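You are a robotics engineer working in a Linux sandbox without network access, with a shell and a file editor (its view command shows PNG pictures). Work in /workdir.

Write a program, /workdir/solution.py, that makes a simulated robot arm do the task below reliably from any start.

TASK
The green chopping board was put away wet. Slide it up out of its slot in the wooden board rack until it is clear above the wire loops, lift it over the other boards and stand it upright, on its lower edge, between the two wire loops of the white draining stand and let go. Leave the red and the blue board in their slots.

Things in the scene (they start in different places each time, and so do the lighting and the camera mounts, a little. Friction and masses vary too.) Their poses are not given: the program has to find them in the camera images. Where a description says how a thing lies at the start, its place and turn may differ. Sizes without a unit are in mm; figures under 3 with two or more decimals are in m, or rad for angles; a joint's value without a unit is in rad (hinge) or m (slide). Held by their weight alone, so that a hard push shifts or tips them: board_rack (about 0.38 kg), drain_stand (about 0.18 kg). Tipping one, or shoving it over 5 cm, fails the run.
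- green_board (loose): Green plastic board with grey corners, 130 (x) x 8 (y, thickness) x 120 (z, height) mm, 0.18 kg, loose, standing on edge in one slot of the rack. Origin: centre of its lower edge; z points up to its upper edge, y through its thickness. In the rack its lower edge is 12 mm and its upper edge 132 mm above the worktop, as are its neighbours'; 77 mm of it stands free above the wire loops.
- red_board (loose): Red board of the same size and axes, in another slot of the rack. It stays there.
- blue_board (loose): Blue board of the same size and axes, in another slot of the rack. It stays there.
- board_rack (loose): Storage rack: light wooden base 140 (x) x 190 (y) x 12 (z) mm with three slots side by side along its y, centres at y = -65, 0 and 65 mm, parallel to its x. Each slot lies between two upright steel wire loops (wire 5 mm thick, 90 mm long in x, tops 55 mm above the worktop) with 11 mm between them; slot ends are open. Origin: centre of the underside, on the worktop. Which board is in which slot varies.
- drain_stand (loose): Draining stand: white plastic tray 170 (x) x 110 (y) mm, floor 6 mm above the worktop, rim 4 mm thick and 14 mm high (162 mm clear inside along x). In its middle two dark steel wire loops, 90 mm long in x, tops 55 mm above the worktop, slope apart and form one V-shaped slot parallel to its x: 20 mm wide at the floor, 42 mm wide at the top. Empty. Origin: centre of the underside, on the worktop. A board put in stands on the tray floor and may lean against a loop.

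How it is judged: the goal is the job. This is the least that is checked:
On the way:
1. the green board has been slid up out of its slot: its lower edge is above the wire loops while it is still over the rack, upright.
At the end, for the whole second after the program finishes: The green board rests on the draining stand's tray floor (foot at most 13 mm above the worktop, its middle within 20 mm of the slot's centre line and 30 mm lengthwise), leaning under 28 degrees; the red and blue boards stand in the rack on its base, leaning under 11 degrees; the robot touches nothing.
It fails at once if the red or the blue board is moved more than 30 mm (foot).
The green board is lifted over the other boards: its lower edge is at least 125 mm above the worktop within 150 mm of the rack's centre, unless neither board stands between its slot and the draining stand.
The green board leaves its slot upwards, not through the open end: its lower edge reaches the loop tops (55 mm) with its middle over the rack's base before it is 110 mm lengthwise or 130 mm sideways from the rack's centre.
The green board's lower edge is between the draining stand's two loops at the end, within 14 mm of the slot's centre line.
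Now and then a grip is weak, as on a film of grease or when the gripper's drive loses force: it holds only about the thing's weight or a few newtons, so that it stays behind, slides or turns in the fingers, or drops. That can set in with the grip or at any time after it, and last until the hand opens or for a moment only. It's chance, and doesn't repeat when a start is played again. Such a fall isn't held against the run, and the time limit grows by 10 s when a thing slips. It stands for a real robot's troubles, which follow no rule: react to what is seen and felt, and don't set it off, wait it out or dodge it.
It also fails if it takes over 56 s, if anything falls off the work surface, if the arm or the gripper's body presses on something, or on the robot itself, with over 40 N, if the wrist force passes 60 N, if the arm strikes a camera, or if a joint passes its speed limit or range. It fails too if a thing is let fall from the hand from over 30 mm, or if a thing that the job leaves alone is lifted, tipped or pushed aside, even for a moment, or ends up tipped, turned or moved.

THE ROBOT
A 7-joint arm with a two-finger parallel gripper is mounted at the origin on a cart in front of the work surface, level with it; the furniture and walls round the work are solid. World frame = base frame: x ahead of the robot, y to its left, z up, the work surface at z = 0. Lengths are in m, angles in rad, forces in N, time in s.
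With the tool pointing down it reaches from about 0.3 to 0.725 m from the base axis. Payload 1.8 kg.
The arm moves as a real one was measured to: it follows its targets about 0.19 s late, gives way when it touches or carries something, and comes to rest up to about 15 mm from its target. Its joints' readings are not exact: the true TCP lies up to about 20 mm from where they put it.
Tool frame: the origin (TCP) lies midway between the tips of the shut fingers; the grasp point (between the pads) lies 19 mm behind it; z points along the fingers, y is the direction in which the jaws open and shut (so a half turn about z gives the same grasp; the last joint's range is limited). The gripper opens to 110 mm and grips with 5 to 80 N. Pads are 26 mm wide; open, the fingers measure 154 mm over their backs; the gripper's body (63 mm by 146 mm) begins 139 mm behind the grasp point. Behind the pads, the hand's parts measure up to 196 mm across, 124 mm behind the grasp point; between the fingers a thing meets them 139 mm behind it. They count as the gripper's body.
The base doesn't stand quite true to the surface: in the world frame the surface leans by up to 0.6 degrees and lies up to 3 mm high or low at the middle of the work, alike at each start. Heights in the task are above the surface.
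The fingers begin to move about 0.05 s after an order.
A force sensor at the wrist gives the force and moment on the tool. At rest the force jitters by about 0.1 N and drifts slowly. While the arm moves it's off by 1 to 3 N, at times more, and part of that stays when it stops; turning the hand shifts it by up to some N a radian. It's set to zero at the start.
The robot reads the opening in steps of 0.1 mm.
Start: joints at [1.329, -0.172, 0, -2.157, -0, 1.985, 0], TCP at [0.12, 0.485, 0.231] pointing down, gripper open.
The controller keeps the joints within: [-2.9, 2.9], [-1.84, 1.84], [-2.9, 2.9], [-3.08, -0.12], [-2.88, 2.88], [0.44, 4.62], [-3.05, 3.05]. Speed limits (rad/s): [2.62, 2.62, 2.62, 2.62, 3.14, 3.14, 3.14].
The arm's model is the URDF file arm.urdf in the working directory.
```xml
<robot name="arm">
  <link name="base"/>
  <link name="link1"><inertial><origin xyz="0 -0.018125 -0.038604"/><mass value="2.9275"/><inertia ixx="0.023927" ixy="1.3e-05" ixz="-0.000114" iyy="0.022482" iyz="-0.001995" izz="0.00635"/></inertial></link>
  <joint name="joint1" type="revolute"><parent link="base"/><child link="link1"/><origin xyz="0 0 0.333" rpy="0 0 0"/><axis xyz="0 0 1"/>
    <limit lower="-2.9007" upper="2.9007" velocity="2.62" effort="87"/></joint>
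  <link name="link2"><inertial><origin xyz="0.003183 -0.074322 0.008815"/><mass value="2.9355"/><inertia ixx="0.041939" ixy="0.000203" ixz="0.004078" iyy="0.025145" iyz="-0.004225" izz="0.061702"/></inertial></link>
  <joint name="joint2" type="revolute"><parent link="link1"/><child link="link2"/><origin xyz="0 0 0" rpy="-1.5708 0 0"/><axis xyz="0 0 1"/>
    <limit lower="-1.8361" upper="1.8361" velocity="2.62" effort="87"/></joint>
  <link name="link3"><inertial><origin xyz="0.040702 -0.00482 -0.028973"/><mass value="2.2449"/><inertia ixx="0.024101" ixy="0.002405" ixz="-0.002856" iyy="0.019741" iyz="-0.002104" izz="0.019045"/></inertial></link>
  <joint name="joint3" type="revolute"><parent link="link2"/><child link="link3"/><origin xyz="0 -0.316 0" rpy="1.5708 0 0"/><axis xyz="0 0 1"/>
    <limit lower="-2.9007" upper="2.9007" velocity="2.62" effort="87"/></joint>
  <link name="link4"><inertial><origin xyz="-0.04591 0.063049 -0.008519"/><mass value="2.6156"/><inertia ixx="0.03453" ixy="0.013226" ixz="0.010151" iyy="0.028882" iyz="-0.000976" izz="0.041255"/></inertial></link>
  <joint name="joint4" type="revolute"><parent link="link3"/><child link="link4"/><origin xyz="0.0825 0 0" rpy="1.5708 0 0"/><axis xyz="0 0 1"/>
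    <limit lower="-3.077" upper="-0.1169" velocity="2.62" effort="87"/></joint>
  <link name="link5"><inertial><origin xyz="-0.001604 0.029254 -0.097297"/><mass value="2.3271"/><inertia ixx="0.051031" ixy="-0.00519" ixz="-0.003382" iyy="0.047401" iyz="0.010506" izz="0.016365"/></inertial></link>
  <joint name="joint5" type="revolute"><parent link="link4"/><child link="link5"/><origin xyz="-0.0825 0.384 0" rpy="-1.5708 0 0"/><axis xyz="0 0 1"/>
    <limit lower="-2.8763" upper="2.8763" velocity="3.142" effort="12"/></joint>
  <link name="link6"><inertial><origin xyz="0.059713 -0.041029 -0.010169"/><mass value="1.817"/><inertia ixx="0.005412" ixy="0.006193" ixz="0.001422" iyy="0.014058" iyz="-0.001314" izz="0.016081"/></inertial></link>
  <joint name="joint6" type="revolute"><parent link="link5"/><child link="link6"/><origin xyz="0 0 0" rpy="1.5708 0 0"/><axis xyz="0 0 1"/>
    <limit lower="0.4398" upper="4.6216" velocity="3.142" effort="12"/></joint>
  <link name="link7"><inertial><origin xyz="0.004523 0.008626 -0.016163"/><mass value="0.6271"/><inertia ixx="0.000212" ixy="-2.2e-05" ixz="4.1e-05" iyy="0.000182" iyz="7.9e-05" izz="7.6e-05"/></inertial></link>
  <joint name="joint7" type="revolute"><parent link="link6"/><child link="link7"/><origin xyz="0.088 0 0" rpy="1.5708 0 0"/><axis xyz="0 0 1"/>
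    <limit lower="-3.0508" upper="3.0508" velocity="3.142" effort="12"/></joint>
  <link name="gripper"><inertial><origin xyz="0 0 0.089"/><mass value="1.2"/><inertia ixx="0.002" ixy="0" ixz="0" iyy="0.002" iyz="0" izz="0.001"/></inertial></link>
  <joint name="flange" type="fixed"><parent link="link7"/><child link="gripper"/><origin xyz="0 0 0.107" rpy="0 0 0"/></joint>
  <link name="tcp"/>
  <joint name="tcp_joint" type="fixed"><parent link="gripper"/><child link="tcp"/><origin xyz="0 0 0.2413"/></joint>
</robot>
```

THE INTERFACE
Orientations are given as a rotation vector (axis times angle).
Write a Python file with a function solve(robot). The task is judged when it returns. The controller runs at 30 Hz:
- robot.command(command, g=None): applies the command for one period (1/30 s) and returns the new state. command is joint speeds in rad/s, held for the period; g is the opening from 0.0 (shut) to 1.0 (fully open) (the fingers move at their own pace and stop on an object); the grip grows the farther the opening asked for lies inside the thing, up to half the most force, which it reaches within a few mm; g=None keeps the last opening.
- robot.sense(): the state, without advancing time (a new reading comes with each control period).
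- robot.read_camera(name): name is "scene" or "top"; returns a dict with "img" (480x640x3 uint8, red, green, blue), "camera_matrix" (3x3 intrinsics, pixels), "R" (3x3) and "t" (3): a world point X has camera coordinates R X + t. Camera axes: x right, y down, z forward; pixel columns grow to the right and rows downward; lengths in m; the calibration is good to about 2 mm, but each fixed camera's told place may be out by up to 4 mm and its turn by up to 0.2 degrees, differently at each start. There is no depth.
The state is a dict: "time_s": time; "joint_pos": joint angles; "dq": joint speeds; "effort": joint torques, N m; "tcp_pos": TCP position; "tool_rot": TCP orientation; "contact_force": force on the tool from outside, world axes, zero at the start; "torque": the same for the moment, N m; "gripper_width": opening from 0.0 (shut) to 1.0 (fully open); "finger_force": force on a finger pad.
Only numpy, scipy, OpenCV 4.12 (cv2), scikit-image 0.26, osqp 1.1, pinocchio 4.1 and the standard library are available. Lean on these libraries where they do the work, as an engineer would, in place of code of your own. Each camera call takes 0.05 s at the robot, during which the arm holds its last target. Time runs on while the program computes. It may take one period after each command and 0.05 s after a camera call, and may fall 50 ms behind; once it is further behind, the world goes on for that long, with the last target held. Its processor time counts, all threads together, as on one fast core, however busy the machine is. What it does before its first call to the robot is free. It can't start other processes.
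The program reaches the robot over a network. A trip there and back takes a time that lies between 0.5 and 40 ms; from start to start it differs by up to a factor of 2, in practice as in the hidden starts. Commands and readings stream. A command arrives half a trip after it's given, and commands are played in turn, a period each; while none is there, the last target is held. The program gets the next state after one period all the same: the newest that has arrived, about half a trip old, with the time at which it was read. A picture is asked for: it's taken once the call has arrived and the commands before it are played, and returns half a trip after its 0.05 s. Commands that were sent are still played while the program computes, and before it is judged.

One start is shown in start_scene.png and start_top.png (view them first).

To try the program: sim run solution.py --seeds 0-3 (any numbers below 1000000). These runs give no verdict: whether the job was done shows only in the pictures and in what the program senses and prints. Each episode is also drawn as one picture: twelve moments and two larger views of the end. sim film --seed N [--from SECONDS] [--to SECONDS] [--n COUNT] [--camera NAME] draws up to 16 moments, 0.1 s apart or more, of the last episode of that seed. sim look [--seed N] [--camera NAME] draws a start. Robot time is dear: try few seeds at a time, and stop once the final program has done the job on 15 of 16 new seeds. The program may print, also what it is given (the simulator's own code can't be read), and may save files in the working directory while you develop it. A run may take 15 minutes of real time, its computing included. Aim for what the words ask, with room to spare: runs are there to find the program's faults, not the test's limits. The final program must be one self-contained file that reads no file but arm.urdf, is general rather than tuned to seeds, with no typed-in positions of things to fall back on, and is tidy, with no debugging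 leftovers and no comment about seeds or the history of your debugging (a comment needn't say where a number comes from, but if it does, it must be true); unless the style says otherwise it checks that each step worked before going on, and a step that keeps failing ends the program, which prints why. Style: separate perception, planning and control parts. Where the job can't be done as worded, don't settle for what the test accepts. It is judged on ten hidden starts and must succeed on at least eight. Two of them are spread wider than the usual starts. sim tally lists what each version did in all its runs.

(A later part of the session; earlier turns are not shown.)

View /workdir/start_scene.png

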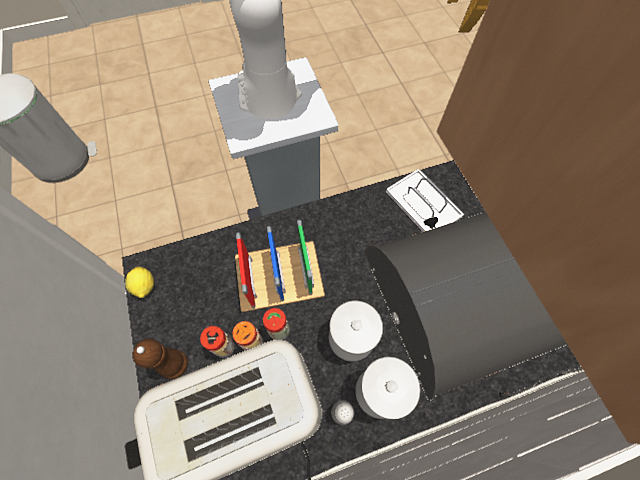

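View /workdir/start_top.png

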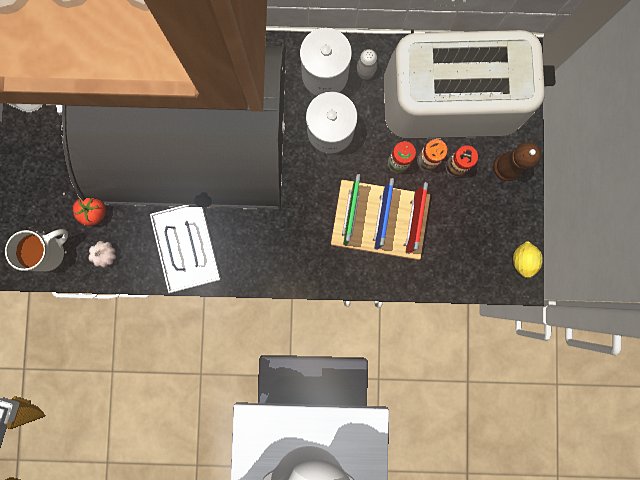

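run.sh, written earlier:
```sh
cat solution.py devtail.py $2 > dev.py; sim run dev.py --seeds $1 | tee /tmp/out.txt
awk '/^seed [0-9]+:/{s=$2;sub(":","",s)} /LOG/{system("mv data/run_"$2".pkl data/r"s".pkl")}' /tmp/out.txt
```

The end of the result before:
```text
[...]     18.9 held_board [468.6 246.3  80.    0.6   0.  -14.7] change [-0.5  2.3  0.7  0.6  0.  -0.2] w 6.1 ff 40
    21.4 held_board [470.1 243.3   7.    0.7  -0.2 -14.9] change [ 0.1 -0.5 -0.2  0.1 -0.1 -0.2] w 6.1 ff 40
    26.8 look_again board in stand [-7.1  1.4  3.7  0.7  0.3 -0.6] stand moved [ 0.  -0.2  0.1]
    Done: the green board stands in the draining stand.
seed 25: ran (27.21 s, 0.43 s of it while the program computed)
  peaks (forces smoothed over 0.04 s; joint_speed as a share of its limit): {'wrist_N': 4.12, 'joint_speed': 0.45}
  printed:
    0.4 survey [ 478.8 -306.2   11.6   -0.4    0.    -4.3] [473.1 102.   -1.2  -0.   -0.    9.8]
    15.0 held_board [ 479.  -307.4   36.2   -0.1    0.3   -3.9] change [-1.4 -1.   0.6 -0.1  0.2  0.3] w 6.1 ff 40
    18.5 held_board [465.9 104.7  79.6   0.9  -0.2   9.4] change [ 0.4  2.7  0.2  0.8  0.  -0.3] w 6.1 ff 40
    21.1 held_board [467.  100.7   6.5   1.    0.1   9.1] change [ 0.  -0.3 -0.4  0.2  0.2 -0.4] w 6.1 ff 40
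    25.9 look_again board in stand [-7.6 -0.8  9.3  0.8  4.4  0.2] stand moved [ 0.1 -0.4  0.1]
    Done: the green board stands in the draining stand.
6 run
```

```bash
cd /workdir; python3 /tmp/show.py 21 18.7 22.3 3; python3 /tmp/fin.py 20 21 22 23 24 25; cat > /tmp/t7.py <<'E'
import sys;sys.path.insert(0,'/tmp')
from t1 import *
import solution as S
o=S.outline;last=[];tl=[]
def oo(m):last[:]=[o(m)];return last[0]
S.outline=oo
for k in sys.argv[1:]:
    log,pics,ev=pickle.load(open(f'data/r{k}.pkl','rb'));r=R({n:c for n,c,s in pics[:2]});P=Perception(r);P.survey();K=Kinematics();row=[];bad=[]
    for i,(n,c,s) in enumerate(pics[2:8]):
        r.d={n:c};f=P.fingers(n,K.forward(s['joint_pos']),s['gripper_width']*.11)
        if f:K.add_sighting(s['joint_pos'],*f)
        else:bad.append(i)
        p=P.picture(n);im=cv2.resize(p.image,None,fx=3,fy=3,interpolation=0)
        for x in last[0]:cv2.circle(im,tuple((x*3+1).astype(int)),0,(0,255,255) if f else (255,0,0))
        row.append(cv2.getRectSubPix(im,(281,281),tuple(np.round(p.project(s['tcp_pos'])*3))))
    tl.append(np.hstack(row));print(k,bad,K.errors*1e3)
cv2.imwrite('/tmp/b.png',np.vstack(tl)[...,::-1])
E
python3 /tmp/t7.py 21 22 23 30
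```

View /tmp/b.png

View /tmp/a.png

```text
18.73 [482.8 289.2 149.6] [ 0.1 -0.7 -1.7] 0.0 6.1 40
18.82 [483.5 289.5 149.8] [ 0.2 -1.2 -1.9] 0.0 6.1 40
19.00 [483.7 289.4 149.8] [ 0.1 -1.2 -1.8] 0.0 6.1 40
19.10 [483.8 289.4 149.8] [-0.1 -1.2 -1.9] 0.0 6.1 40
19.20 [483.8 289.3 149.8] [ 0.  -1.1 -1.8] 0.0 6.1 40
19.30 [483.8 289.3 149.8] [-0.1 -1.1 -1.8] 0.0 6.1 40
19.40 [483.7 289.1 149.6] [ 0.2 -1.2 -1.3] 0.0 6.1 40
19.50 [483.3 288.7 148. ] [-0.1 -0.5 -1.2] 0.0 6.1 40
19.60 [482.9 288.5 143.2] [-0.5 -0.9 -1.1] 0.0 6.1 40
19.70 [482.7 288.4 134.7] [ 0.6 -1.4 -0.8] 0.0 6.1 40
19.80 [482.7 288.4 123.5] [ 0.3 -1.5 -0.8] 0.0 6.1 40
19.90 [482.9 288.4 111.4] [ 1.3 -1.  -2. ] 0.0 6.1 40
20.00 [483.  288.5 100.5] [ 0.7 -0.8 -1.5] 0.0 6.1 40
20.10 [483.2 288.7  92.6] [ 0.5 -0.6 -3.3] 0.0 6.1 40
20.20 [483.5 288.9  88.5] [ 0.1 -1.4 -2.4] 0.0 6.1 40
20.30 [483.7 289.1  87.6] [ 0.1 -1.2 -2. ] 0.0 6.1 40
20.40 [484.  289.2  87.6] [-0.1 -1.2 -1.9] 0.0 6.1 40
20.50 [484.  289.3  87.3] [-0.  -1.3 -2.1] 0.0 6.1 40
20.60 [483.9 289.1  86.6] [ 0.2 -1.4 -1.9] 0.0 6.1 40
20.70 [483.7 289.   85.4] [-0.1 -1.2 -2. ] 0.0 6.1 40
20.80 [483.7 288.9  83.8] [ 0.4 -1.1 -1.6] 0.0 6.1 40
20.90 [483.8 288.8  82.1] [-0.2 -1.6 -1.7] 0.0 6.1 40
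21.00 [484.  288.9  80.8] [-0.6 -0.9  0.5] 0.0 6.1 40
21.10 [484.6 289.1  80.8] [-0.1 -1.1  0.4] 0.0 6.1 40
21.20 [484.9 289.2  80.5] [-0.7 -1.   1.7] 0.0 6.1 40
21.30 [485.1 289.4  80.1] [-1.4 -1.3  4.2] 0.0 6.1 40
21.40 [485.3 289.5  80.4] [-0.5 -1.6  0.8] 0.0 6.1 40
21.57 [485.4 289.5  80.4] [-0.6 -1.6  0.9] 6.6 6.1 40
21.68 [485.4 289.5  80.4] [-0.5 -1.2  0.7] 8.3 7.1 18
21.77 [485.4 289.5  80.4] [-0.3 -0.9 -0.3] 9.9 8.3 0
21.88 [485.4 289.5  80.5] [-0.  -1.1  0.2] 11.6 9.9 0
21.98 [485.4 289.5  80.5] [-0.2 -1.2  0.1] 13.2 11.5 0
22.07 [485.4 289.6  80.5] [-0.1 -1.   0.2] 14.9 13.1 0
22.18 [485.4 289.5  80.4] [-0.1 -1.1  0.1] 17.4 14.8 0
22.27 [485.4 289.5  80.5] [-0.1 -1.2 -0. ] 26.7 18.1 0
21 [] [ 2.4  4.6 11.3 -9.7 14.6 -4.2  0.   0.9 -1.8 -0.8]
22 [1] [-4.   8.2 14.5 -6.8 25.  -9.9 -0.  -1.2 -2.  -2.6]
23 [] [ -1.1   5.5   9.8 -10.7  19.6  -5.3   0.    0.9  -1.8  -1.2]
30 [2] [  0.1   8.5  10.3 -11.1  13.2  -5.8   0.    0.7  -0.9   1.2]
```

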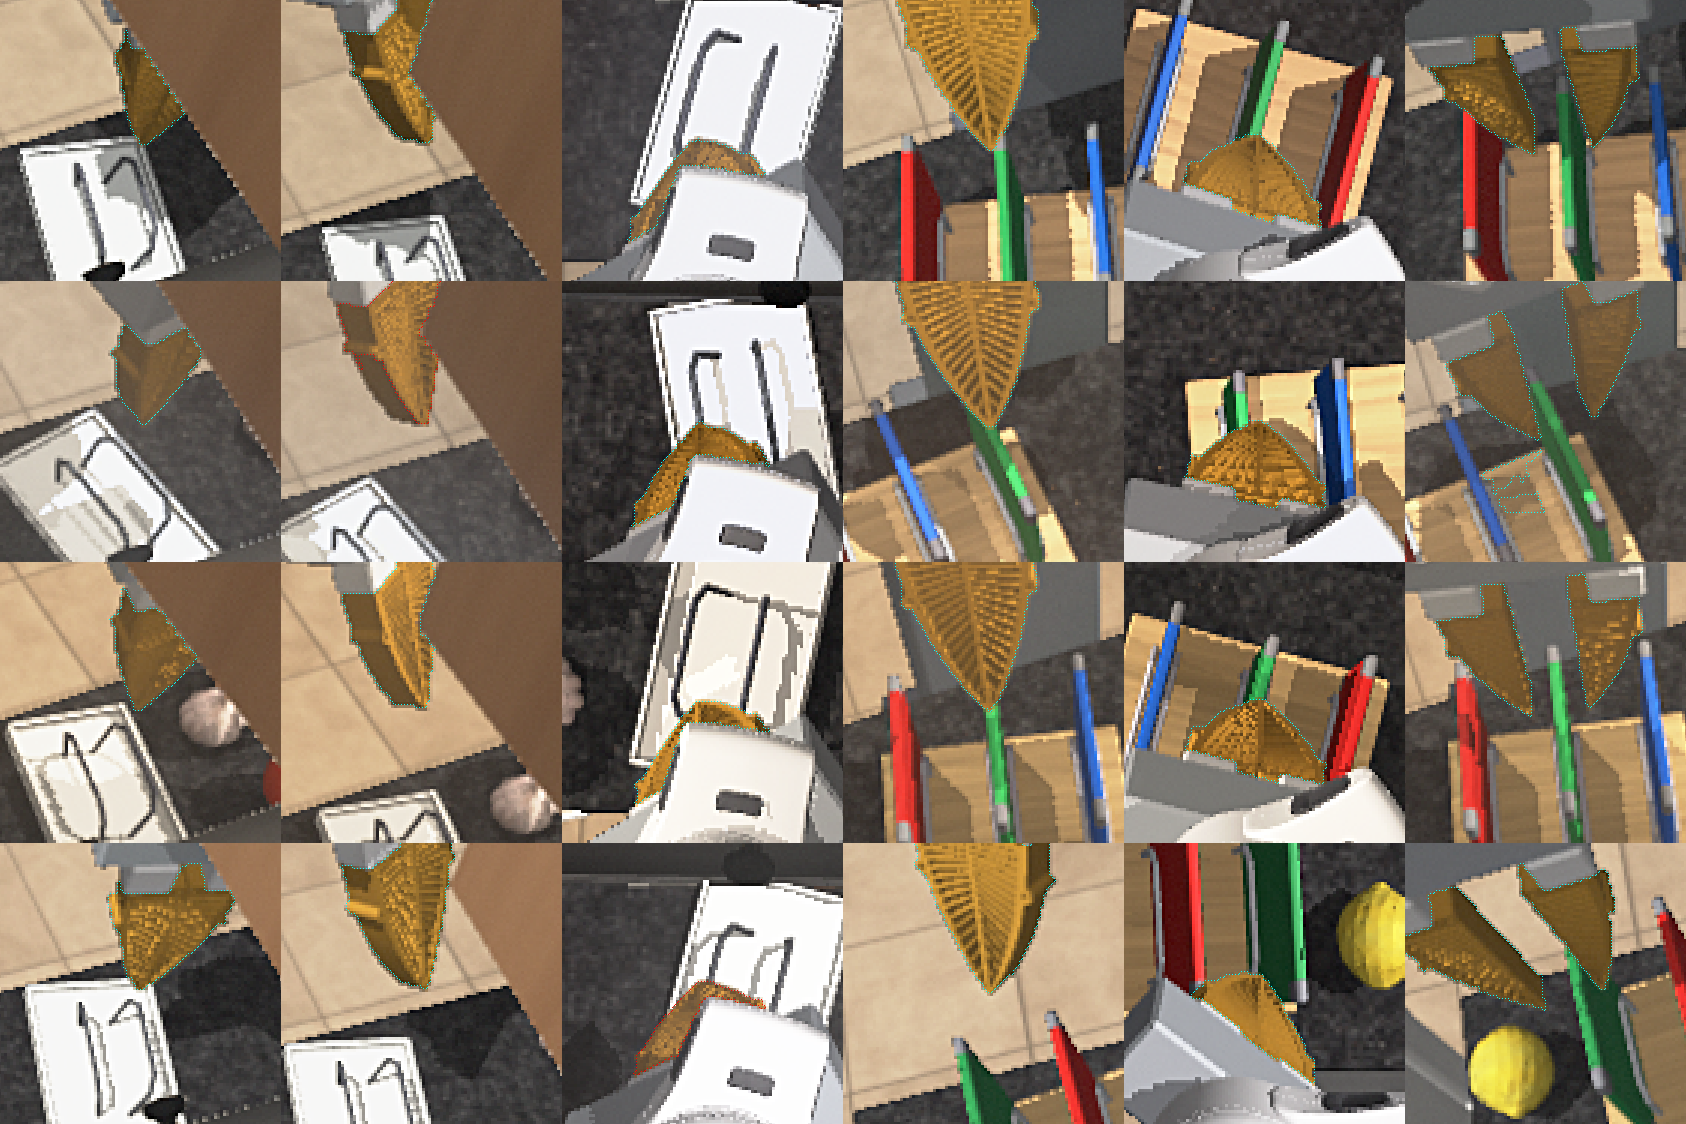

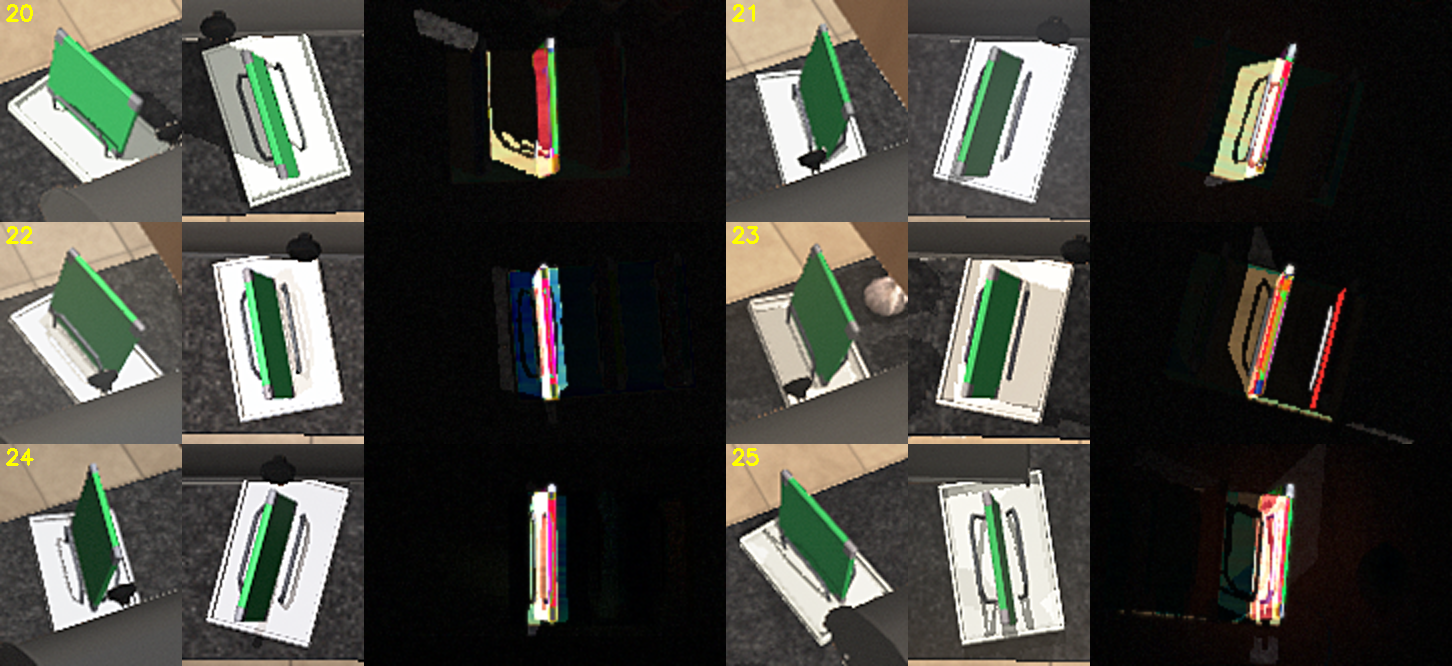

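```bash
cd /workdir; PYTHONPATH=/tmp python3 - <<'E'
from ed import *
rep("    bearing = np.arctan2(thing.translation[1], thing.translation[0])","    bearing = np.clip(np.arctan2(thing.translation[1], thing.translation[0]), *VIEW_BEARINGS)")
rep("\n\n\ndef hand_pose","\nVIEW_BEARINGS = (-0.35, 0.2)  # between these, neither the cabinet nor the wrist hides the fingers\n\n\ndef hand_pose")
import pickle,cv2,numpy as np
log,pics,ev=pickle.load(open('data/r23.pkl','rb'))
cv2.imwrite('/tmp/a.png',cv2.resize(np.hstack([pics[i][1]['img'][170:290,290:420] for i in(1,-1)]+[pics[i][1]['img'][200:320,210:360] for i in(0,-2)]),None,fx=3,fy=3,interpolation=0)[...,::-1])
E
cat > inj1.py <<'E'
# first grip slack; second grip slackens in mid carry until the board's weight starts to go
_c=_R.command;_st=dict(n=0,shut=False,k=0,done=False)
def _cmd(s,v,g=None):
    st=s.r.sense();p=st['tcp_pos'];shut=g<.07 and p[2]<.3 and st['time_s']>11
    if shut and not _st['shut']:_st['n']+=1
    _st['shut']=shut
    if shut and _st['n']==1:g=8.0/110
    if shut and _st['n']==2 and p[1]>.0 and not _st['done']:
        _st['k']+=1;g=8.05/110
        if st['finger_force']<6:_st['done']=True
    return _c(s,v,g)
_R.command=_cmd
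E
bash run.sh 22 inj1.py | grep -v -e 'fingers.*\[' -e LOG; python3 /tmp/show.py 22 18.2 20 1
```

View /tmp/a.png

```text
seed 22: ran (24.17 s, 0.39 s of it while the program computed)
  peaks (forces smoothed over 0.04 s; joint_speed as a share of its limit): {'wrist_N': 8.85, 'joint_speed': 0.39}
  printed:
    0.5 survey [491.5 -97.6  13.3   0.3  -0.    5.1] [474.  265.9  -0.6   0.1   0.   11.4]
    14.2 held_board [497.9 -97.9  34.9   0.6  -0.5   4.4] change [ 4.6  0.2 -1.7  0.6 -0.5 -0.7] w 8.0 ff 0
    The grip is weak; putting the board back to grip it again.
    17.8 held_board [492.4 -97.4  36.1   0.4  -0.    4.9] change [-0.1  1.   0.1  0.4 -0.1 -0.2] w 6.1 ff 40
    Step failed: the board slipped out of the fingers.
    Stopped: the green board is not to be seen in both cameras.
seed 22 drawn, picture: /workdir/pics/film_29_22.png
1 run
18.23 [ 498.1 -107.8  126.8] [-1.2  0.8 -3.4] 0.0 6.1 40
18.27 [ 498.  -107.9  132.8] [-1.1  1.8 -3.9] 0.0 6.1 40
18.30 [ 498.1 -108.   139.6] [-1.   2.2 -3.5] 0.0 6.1 40
18.33 [ 498.1 -108.1  147.1] [-0.6  1.8 -3.7] 0.0 6.1 40
18.37 [ 498.3 -108.3  155.2] [ 0.7  1.5 -4. ] 0.0 6.1 40
18.40 [ 498.4 -108.5  163.8] [ 1.   2.1 -3. ] 0.0 6.1 40
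18.43 [ 498.6 -108.6  172.7] [ 0.3  0.7 -1.4] 0.0 6.1 40
18.47 [ 498.7 -108.8  181.8] [ 2.2 -0.1  0.6] 0.0 6.1 40
18.50 [ 498.8 -109.   191. ] [ 1.1  1.1 -1.1] 0.0 6.1 40
18.53 [ 498.8 -109.2  200. ] [ 1.1  0.9 -0.2] 0.0 6.1 40
18.57 [ 498.7 -109.4  208.8] [0.7 1.  0.7] 0.0 6.1 40
18.60 [ 498.5 -109.6  217.2] [0.  1.2 1.1] 0.0 6.1 40
18.63 [ 498.2 -109.8  225.1] [ 0.3  0.2 -1.2] 0.0 6.1 40
18.67 [ 497.9 -110.   232.4] [-0.7  0.5 -0.8] 0.0 6.1 40
18.70 [ 497.5 -110.2  239. ] [-0.6  0.2  0.7] 0.0 6.1 40
18.73 [ 497.1 -110.3  244.9] [-0.3  0.8  0. ] 0.0 6.1 40
18.77 [ 496.8 -110.4  249.9] [0.4 0.7 0.4] 0.0 6.1 40
18.80 [ 496.4 -110.5  254.1] [0.4 1.4 0.8] 0.0 6.1 40
18.83 [ 496.1 -110.5  257.5] [0.4 0.8 0.3] 0.0 6.1 40
18.87 [ 495.8 -110.4  260.1] [-0.2  1.3 -0.8] 0.0 6.1 40
18.90 [ 495.5 -110.3  261.9] [-0.   0.6 -0.8] 0.0 6.1 40
18.93 [ 495.3 -110.1  263. ] [-0.3  0.4 -0.8] 0.0 6.1 40
18.97 [ 495.  -109.5  263.6] [-0.2  0.  -0.8] 0.0 6.1 40
19.00 [ 494.7 -108.5  263.8] [-0.6 -0.4 -0.9] 0.0 6.1 40
19.03 [ 494.5 -107.   264. ] [-0.9 -0.9 -1.1] 0.0 6.1 40
19.07 [ 494.3 -104.6  264. ] [-0.4 -1.6 -1.3] 0.0 6.1 40
19.10 [ 493.9 -101.3  263.9] [ 0.7 -1.9 -1. ] 0.0 6.1 40
19.13 [493.4 -97.1 263.7] [-0.4 -2.1 -0.2] 0.0 6.1 40
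19.17 [492.7 -91.7 263.5] [ 0.6 -1.8 -0.6] 0.0 6.1 40
19.20 [492.  -85.2 263.2] [-0.7 -0.6 -0.8] 0.0 6.1 40
19.23 [491.1 -77.6 262.9] [ 0.1 -1.  -1.1] 0.0 6.1 40
19.27 [490.2 -68.7 262.7] [-0.  -1.4 -1.3] 0.0 6.1 40
19.30 [489.2 -58.7 262.4] [-0.3 -0.8 -0.6] 0.0 6.1 40
19.33 [488.2 -47.5 262.2] [-0.6 -1.4 -1.8] 0.0 6.1 40
19.37 [487.2 -35.4 262.1] [ 1.2 -1.6 -2.4] 0.0 6.1 40
19.40 [486.2 -22.4 262. ] [-0.3  0.3 -3.6] 0.0 6.1 40
19.43 [485.2  -8.7 262. ] [ 0.7 -0.1 -3. ] 0.0 6.1 40
19.47 [484.2   5.7 262. ] [-2.4  1.1 -1.9] 0.0 6.1 40
19.50 [483.2  20.5 262.1] [-0.3  0.9 -0.8] 8.1 6.1 40
19.53 [482.3  35.6 262.2] [-1.7  1.8  0.9] 8.1 6.1 40
19.57 [481.5  51.  262.2] [-0.3  2.  -1.1] 8.1 7.1 18
19.60 [480.5  66.3 262.3] [-0.9  1.  -0.1] 8.1 7.7 6
19.63 [479.6  81.7 262.5] [-0.5  1.6  0.6] 8.1 8.0 1
19.67 [478.7  96.8 262.8] [-1.5  0.8 -0.6] 8.1 8.0 0
19.70 [478.1 111.8 263.5] [-1.8  0.6  2.2] 0.0 8.0 0
19.73 [477.8 126.6 264.3] [-1.9  2.3  0.5] 0.0 8.1 0
19.77 [477.7 141.1 265.2] [-1.6  2.6 -0.7] 0.0 5.4 0
19.80 [477.7 155.2 266. ] [-1.   2.6 -1.6] 0.0 2.7 0
19.83 [477.8 168.7 266.8] [-2.   0.8 -0.4] 0.0 1.4 0
19.87 [478.1 181.6 267.5] [-0.1  1.2  1.2] 0.0 0.6 0
19.90 [478.3 193.7 268.1] [0.7 2.9 0.8] 0.0 0.5 0
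19.93 [478.4 204.2 268.5] [ 1.2  6.5 -0.2] 0.0 0.5 0
19.97 [477.8 211.1 268.6] [1.1 9.4 0.2] 0.0 0.5 0
Traceback (most recent call last):
  File "<stdin>", line 4, in <module>
ModuleNotFoundError: No module named 'cv2'
```

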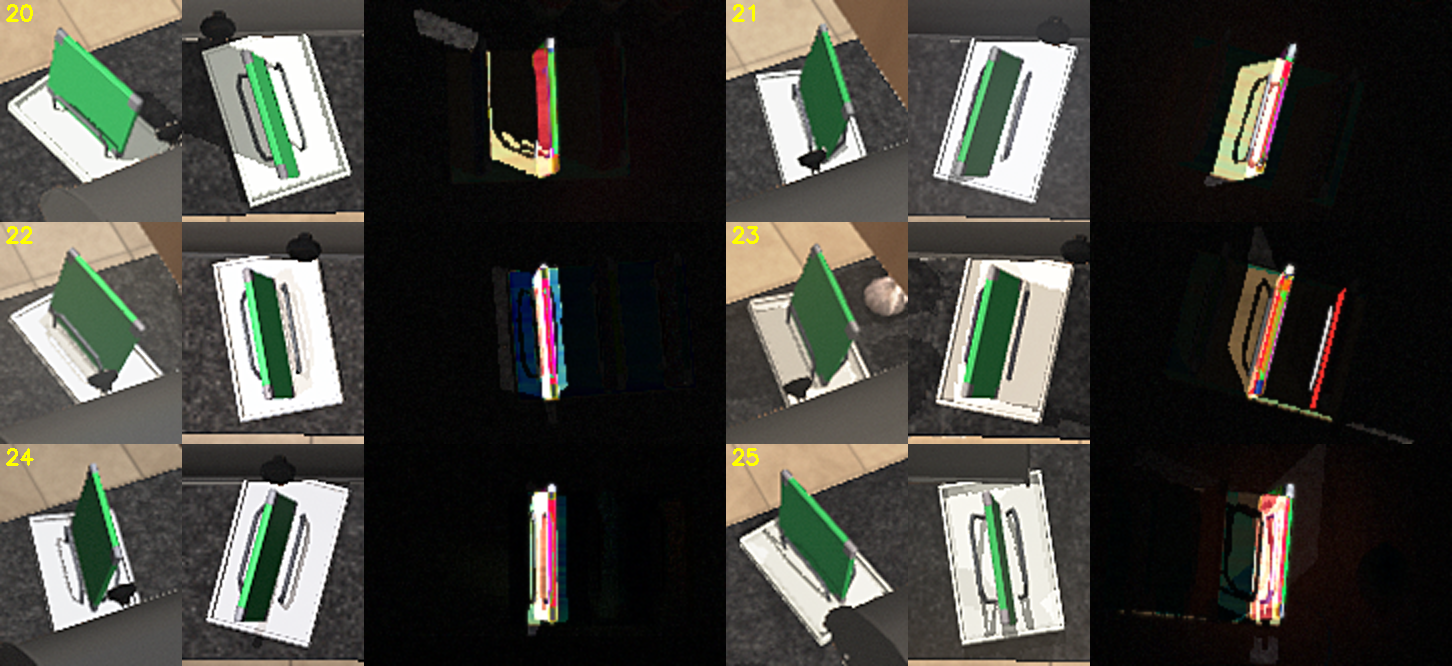

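```bash
cd /workdir; grep -n VIEW_BEAR solution.py; python3 /tmp/show.py 22 13 18 4; python3 - <<'E'
import pickle,cv2,numpy as np
log,pics,ev=pickle.load(open('data/r23.pkl','rb'))
a=cv2.resize(np.hstack([pics[i][1]['img'][170:290,290:420] for i in(1,-1)]+[pics[i][1]['img'][200:320,210:360] for i in(0,-2)]),None,fx=3,fy=3,interpolation=0)
log,pics,ev=pickle.load(open('data/r22.pkl','rb'))
b=np.hstack([pics[-1][1]['img'],pics[-2][1]['img'],np.zeros((480,400,3),np.uint8)])
cv2.imwrite('/tmp/a.png',np.vstack([a,b])[...,::-1])
E
cp data/r22.pkl data/r9922.pkl
```

View /tmp/a.png

View /tmp/b.png

```text
427:VIEW_BEARINGS = (-0.35, 0.2)  # between these, neither the cabinet nor the wrist hides the fingers
441:    bearing = np.clip(np.arctan2(thing.translation[1], thing.translation[0]), *VIEW_BEARINGS)
13.10 [ 499.8 -107.3   84.1] [-0.4  0.8  0.1] 8.0 8.1 0
13.23 [ 499.8 -107.3   84.1] [-0.3  0.9  0.1] 8.0 8.0 1
13.37 [ 499.8 -107.3   84.1] [-0.3  1.   0.2] 8.0 8.0 1
13.50 [ 499.9 -107.3   84.3] [-0.5  0.9 -0.9] 8.0 8.0 0
13.63 [ 500.5 -107.6   88.8] [-0.3  0.9 -0.8] 8.0 8.0 0
13.77 [ 501.5 -108.    98.2] [-0.3  2.4 -0.8] 8.0 8.0 0
13.90 [ 501.8 -108.2  105.6] [0.2 0.8 0.3] 8.0 8.0 0
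14.03 [ 501.4 -108.1  108.1] [-0.1  1.  -0.4] 8.0 8.0 0
14.25 [ 501. -108.  109.] [-0.2  1.2 -0.1] 8.0 8.0 0
14.38 [ 501. -108.  109.] [-0.1  1.1 -0.1] 8.0 8.0 0
14.52 [ 500.6 -108.   108.7] [0.2 1.1 0.5] 8.0 8.0 0
14.65 [ 498.6 -107.5  105.3] [0.4 0.8 0.6] 8.0 8.0 1
14.78 [ 498.2 -107.3  100.1] [-0.5  0.7  1.6] 8.0 8.0 1
14.92 [ 498.3 -107.2   93.8] [-0.9  0.7  0.6] 8.0 8.0 1
15.05 [ 498.7 -107.2   88.3] [-0.2  1.4  0.5] 8.0 8.0 1
15.18 [ 499.1 -107.2   85.5] [0.5 0.9 0.6] 8.0 8.0 0
15.32 [ 499.2 -107.2   84.7] [-0.1  0.9  0.6] 8.0 8.0 0
15.45 [ 499.2 -107.2   84.5] [-0.2  0.9  0.4] 17.3 10.6 0
15.58 [ 499.  -107.2   84.2] [-0.2  1.1  0.3] 26.7 19.3 0
15.72 [ 498.9 -107.1   84. ] [-0.4  0.9  0.1] 36.0 28.6 0
15.85 [ 498.9 -107.2   84. ] [-0.1  0.9  0.2] 36.0 35.3 0
15.98 [ 498.9 -107.2   84. ] [-0.2  1.   0.2] 32.4 35.9 0
16.12 [ 498.9 -107.2   84. ] [-0.2  0.9  0.1] 25.6 30.8 0
16.25 [ 498.9 -107.1   84. ] [-0.3  0.9  0.1] 18.7 24.1 0
16.38 [ 498.9 -107.2   84. ] [-0.2  1.   0.1] 11.9 17.3 0
16.52 [ 498.9 -107.2   84. ] [-0.2  1.   0.2] 5.1 10.5 0
16.65 [ 498.9 -107.1   84. ] [-0.3  0.8  0.2] 0.0 6.1 40
16.78 [ 498.9 -107.2   84. ] [-0.3  0.7  0.2] 0.0 6.1 40
16.92 [ 498.9 -107.2   84. ] [-0.3  0.8  0.2] 0.0 6.1 40
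17.05 [ 498.9 -107.2   84. ] [-0.2  0.7 -0.4] 0.0 6.1 40
17.18 [ 499.2 -107.3   86.2] [-0.4  0.8 -1.7] 0.0 6.1 40
17.32 [ 500.3 -107.7   94.1] [-0.1  0.8 -1.5] 0.0 6.1 40
17.45 [ 501.4 -108.   103. ] [-0.8  0.9 -1.8] 0.0 6.1 40
17.58 [ 501.3 -108.1  107.1] [-0.   1.  -1.5] 0.0 6.1 40
17.72 [ 500.5 -108.   108.3] [ 0.   1.  -1.4] 0.0 6.1 40
17.93 [ 500.2 -107.9  108.3] [-0.2  1.1 -1.5] 0.0 6.1 40
```

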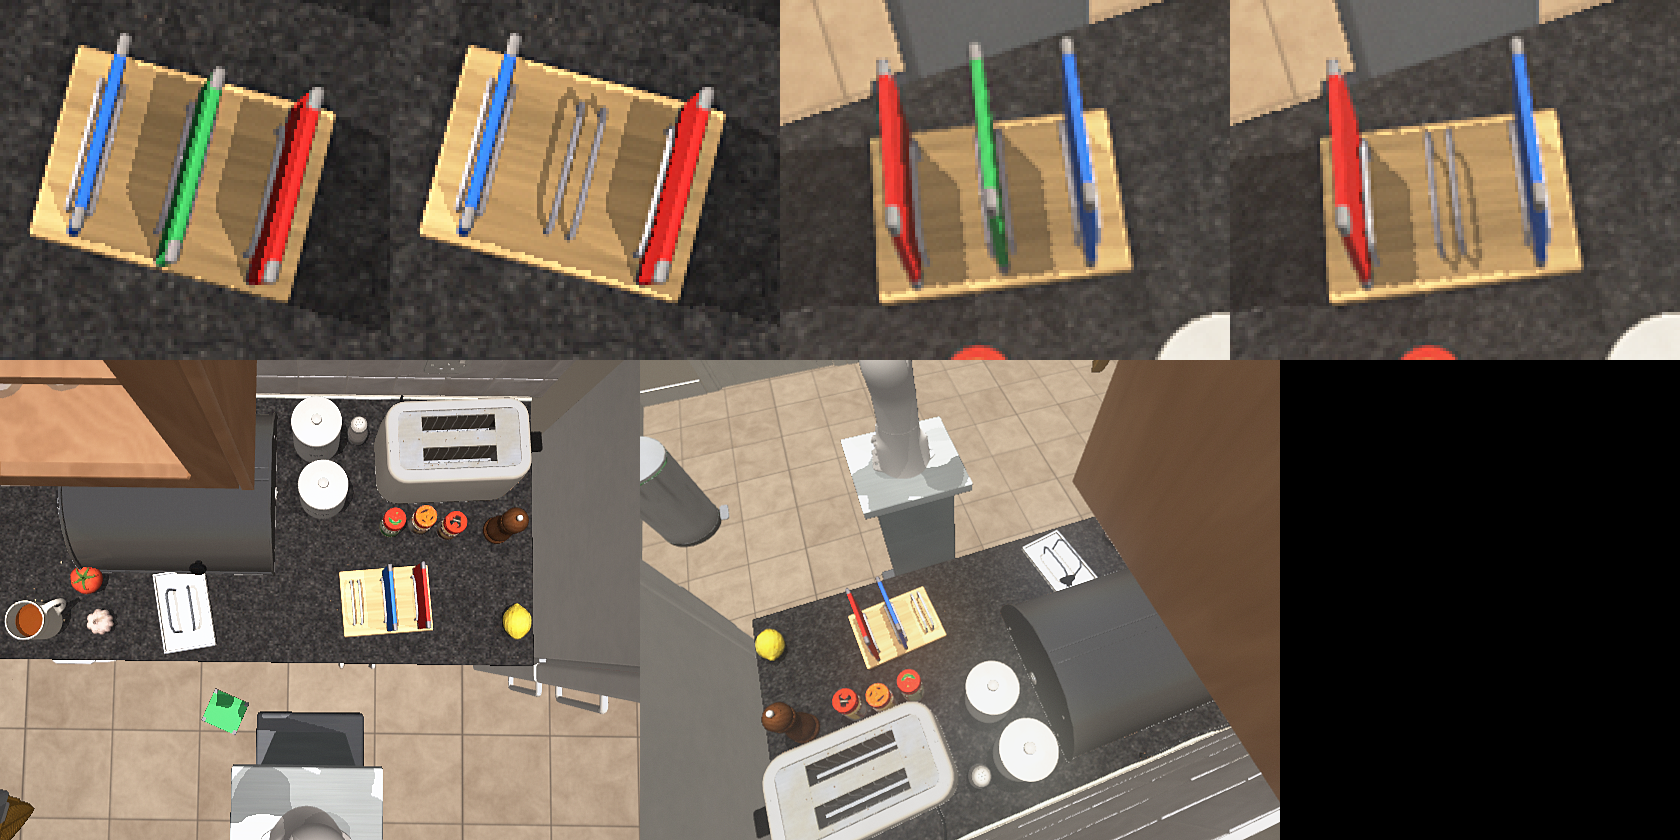

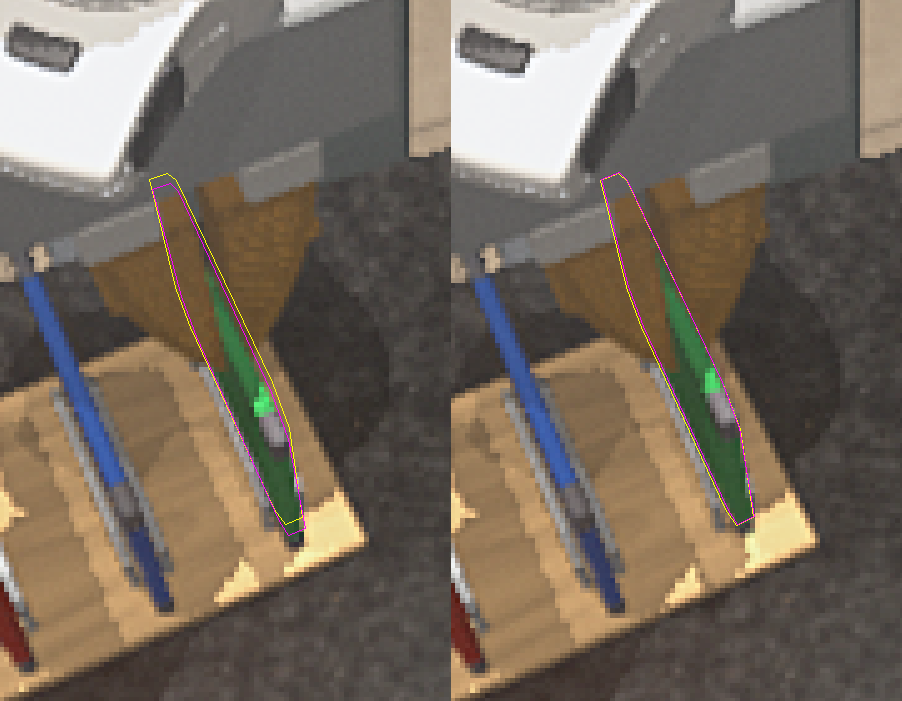

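```bash
cd /workdir; PYTHONPATH=/tmp python3 - <<'E'
from ed import *
cut('    def held_board','        pivot =','''    def view_past_fingers(self, hand):
        """The scene camera's view of the gripped board; the wrist hides it from the top camera."""
        picture = self.picture("scene")
        mask = self.board_mask("scene", picture)
        if mask.sum() < 40:
            return None
        view = BoardView(picture, mask, [transform(hand, f) for f in finger_shapes(BOARD_THICKNESS)])
        return view if len(view.extents) >= 10 else None

    def board_lag(self, hand, expected):
        """How far the board in its slot is below the expected pose; infinite if it is not seen."""
        view = self.view_past_fingers(hand)
        if view is None:
            return np.inf
        return -fit(lambda change, tolerance: softened(view.distances(nudged(expected, change)), tolerance),
                    [0.0, 0.002, 0.03, 0.015, 0.0, 0.015])[2]

    def held_board(self, hand, expected):
        """Pose of the held board, which may have slid down or turned; None if that is unclear."""
        view = self.view_past_fingers(hand)
        if view is None:
            return None
''')
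cut('    def holds_firmly','    def carry','''    def holds_firmly(self, board_in_hand, force_when_empty):
        """Whether the fingers press, the wrist bears the board, and the board is seen to follow."""
        arm = self.arm
        return (arm.state["finger_force"] > self.LEAST_GRIP
                and force_when_empty[2] - arm.force[2] > self.LEAST_WEIGHT
                and self.perception.board_lag(arm.pose, arm.pose * board_in_hand) < 0.008)

''')
rep("            arm.set_opening(0.0, 0.7","            force_when_empty = arm.force\n            arm.set_opening(0.0, 0.7")
rep("self.holds_firmly(board_in_hand)","self.holds_firmly(board_in_hand, force_when_empty)")
rep("should give\n","should give\n    LEAST_WEIGHT = 0.7   # N, well under the board's weight\n")
rep("TRIAL_LIFT = 0.025","TRIAL_LIFT = 0.028")
E
cat > /tmp/t8.py <<'E'
import sys;sys.path.insert(0,'/tmp')
from t1 import *
for k in sys.argv[1:]:
  log,pics,ev=pickle.load(open(f'data/r{k}.pkl','rb'));P=Perception(R({n:c for n,c,s in pics[:2]}));P.survey()
  name,i,a,o=ev[1];h,e=map(pin.SE3,a);P.robot.d={'scene':pics[i-1][1]};t=pics[i-1][2]['time_s'];f=lambda t:np.mean([s['contact_force'][2] for v,g,s in log if t-.1<s['time_s']<=t])
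  print(k,round(P.board_lag(h,e)*1e3,1),round(f(t-1.9)-f(t-.08),2))
E
python3 /tmp/t8.py 2 11 30 20 21 23 24 25 9922
sed -i "s/^    wrap(Perception,'fingers'/    wrap(Perception,'board_lag',lambda s,a,o:[round(o*1e3,1)])\n&/; s/name!='fingers'/name not in('fingers','board_lag')/" devtail.py
cat > inj2.py <<'E'
# first try: board let go in the slot after the trial lift. second: held 30 mm lower and turned, without the program being told
_pick=Job.pick;_pg=plan_grasp;_n=[0]
def _p(self,board):
    global plan_grasp
    _n[0]+=1
    if _n[0]==1:
        o=_pick(self,board);self.arm.set_opening(.0085,.1,.4);c=self.arm.robot.command;t=self.arm.state['time_s']
        self.arm.robot.command=lambda v,g:c(v,.0085/.11 if self.arm.state['time_s']<t+.8 else g);self.arm.asked_opening=0;return o
    a,g=_pg(board);piv=make_pose(GRASP_POINT);g2=shifted(g*piv*make_pose((0,0,0),pitch=.25)*piv.inverse(),UP*.028)
    plan_grasp=lambda b:[shifted(g2,UP*.06),g2];_pick(self,board);plan_grasp=_pg;return g.actInv(board)
Job.pick=_p
E
bash run.sh 13 inj2.py | grep -v -e 'fingers.*\[' -e LOG; python3 /tmp/show.py 13
```

View /tmp/b.png

```text
2 -2.1 1.52
11 -4.7 1.61
30 -3.3 1.88
20 -2.0 1.99
21 -4.1 2.05
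23 -3.7 2.16
24 -2.1 1.74
25 -4.0 1.7
9922 18.5 0.28
seed 13: ran (41.38 s, 0.49 s of it while the program computed)
  peaks (forces smoothed over 0.04 s; joint_speed as a share of its limit): {'wrist_N': 17.45, 'joint_speed': 0.62}
  printed:
    0.4 survey [ 530.9 -168.7   13.6   -0.5    0.1   -8.3] [467.  284.8   0.    0.1   0.1 -17.4]
    14.8 board_lag -3.2
    Step failed: the board slipped out of the fingers.
    19.7 look_again board in stand [ 169.  -417.5   18.4   -0.8    2.3    7.7] stand moved [-0.3  0.   0.3]
    27.8 board_lag -7.6
    31.4 held_board [456.4 278.1  76.8  -1.4   0.1 -18.6] change [-0.9 -7.2 -2.3 -1.   0.3 -1.4] w 5.8 ff 40
    32.7 held_board [459.  289.   43.5  -0.8   0.2 -19.4] change [-0.6 -1.  -0.5  0.   0.3 -0.8] w 5.8 ff 40
    The board did not reach the tray floor; lifting it to try again.
    34.0 held_board [457.3 286.6  79.6  -1.2   0.8 -19.7] change [-1.2 -0.1  0.3 -0.1  0.4 -0.4] w 5.8 ff 40
    35.4 held_board [458.8 289.9  42.8  -0.5   0.1 -20. ] change [ 0.1 -0.  -0.4  0.   0.2 -0.3] w 5.8 ff 40
    The board did not reach the tray floor; lifting it to try again.
    36.8 held_board [448.  293.2  75.6  -0.3   8.4 -19.6] change [-11.    2.4  -5.5   0.5   8.1   0.4] w 5.8 ff 40
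    38.7 held_board [464.  287.9  27.7   0.2  -0.4 -19.3] change [ 3.2 -0.2 -1.8 -0.2 -0.2  0.4] w 5.8 ff 40
    The board did not reach the tray floor; lifting it to try again.
    40.0 held_board [460.9 286.5  81.2   0.1   0.1 -19.2] change [-0.5  0.3 -0.   0.1  0.2  0. ] w 5.8 ff 40
    Stopped: the board does not go down into the stand's slot.
seed 13 drawn, picture: /workdir/pics/film_30_13.png
1 run
```

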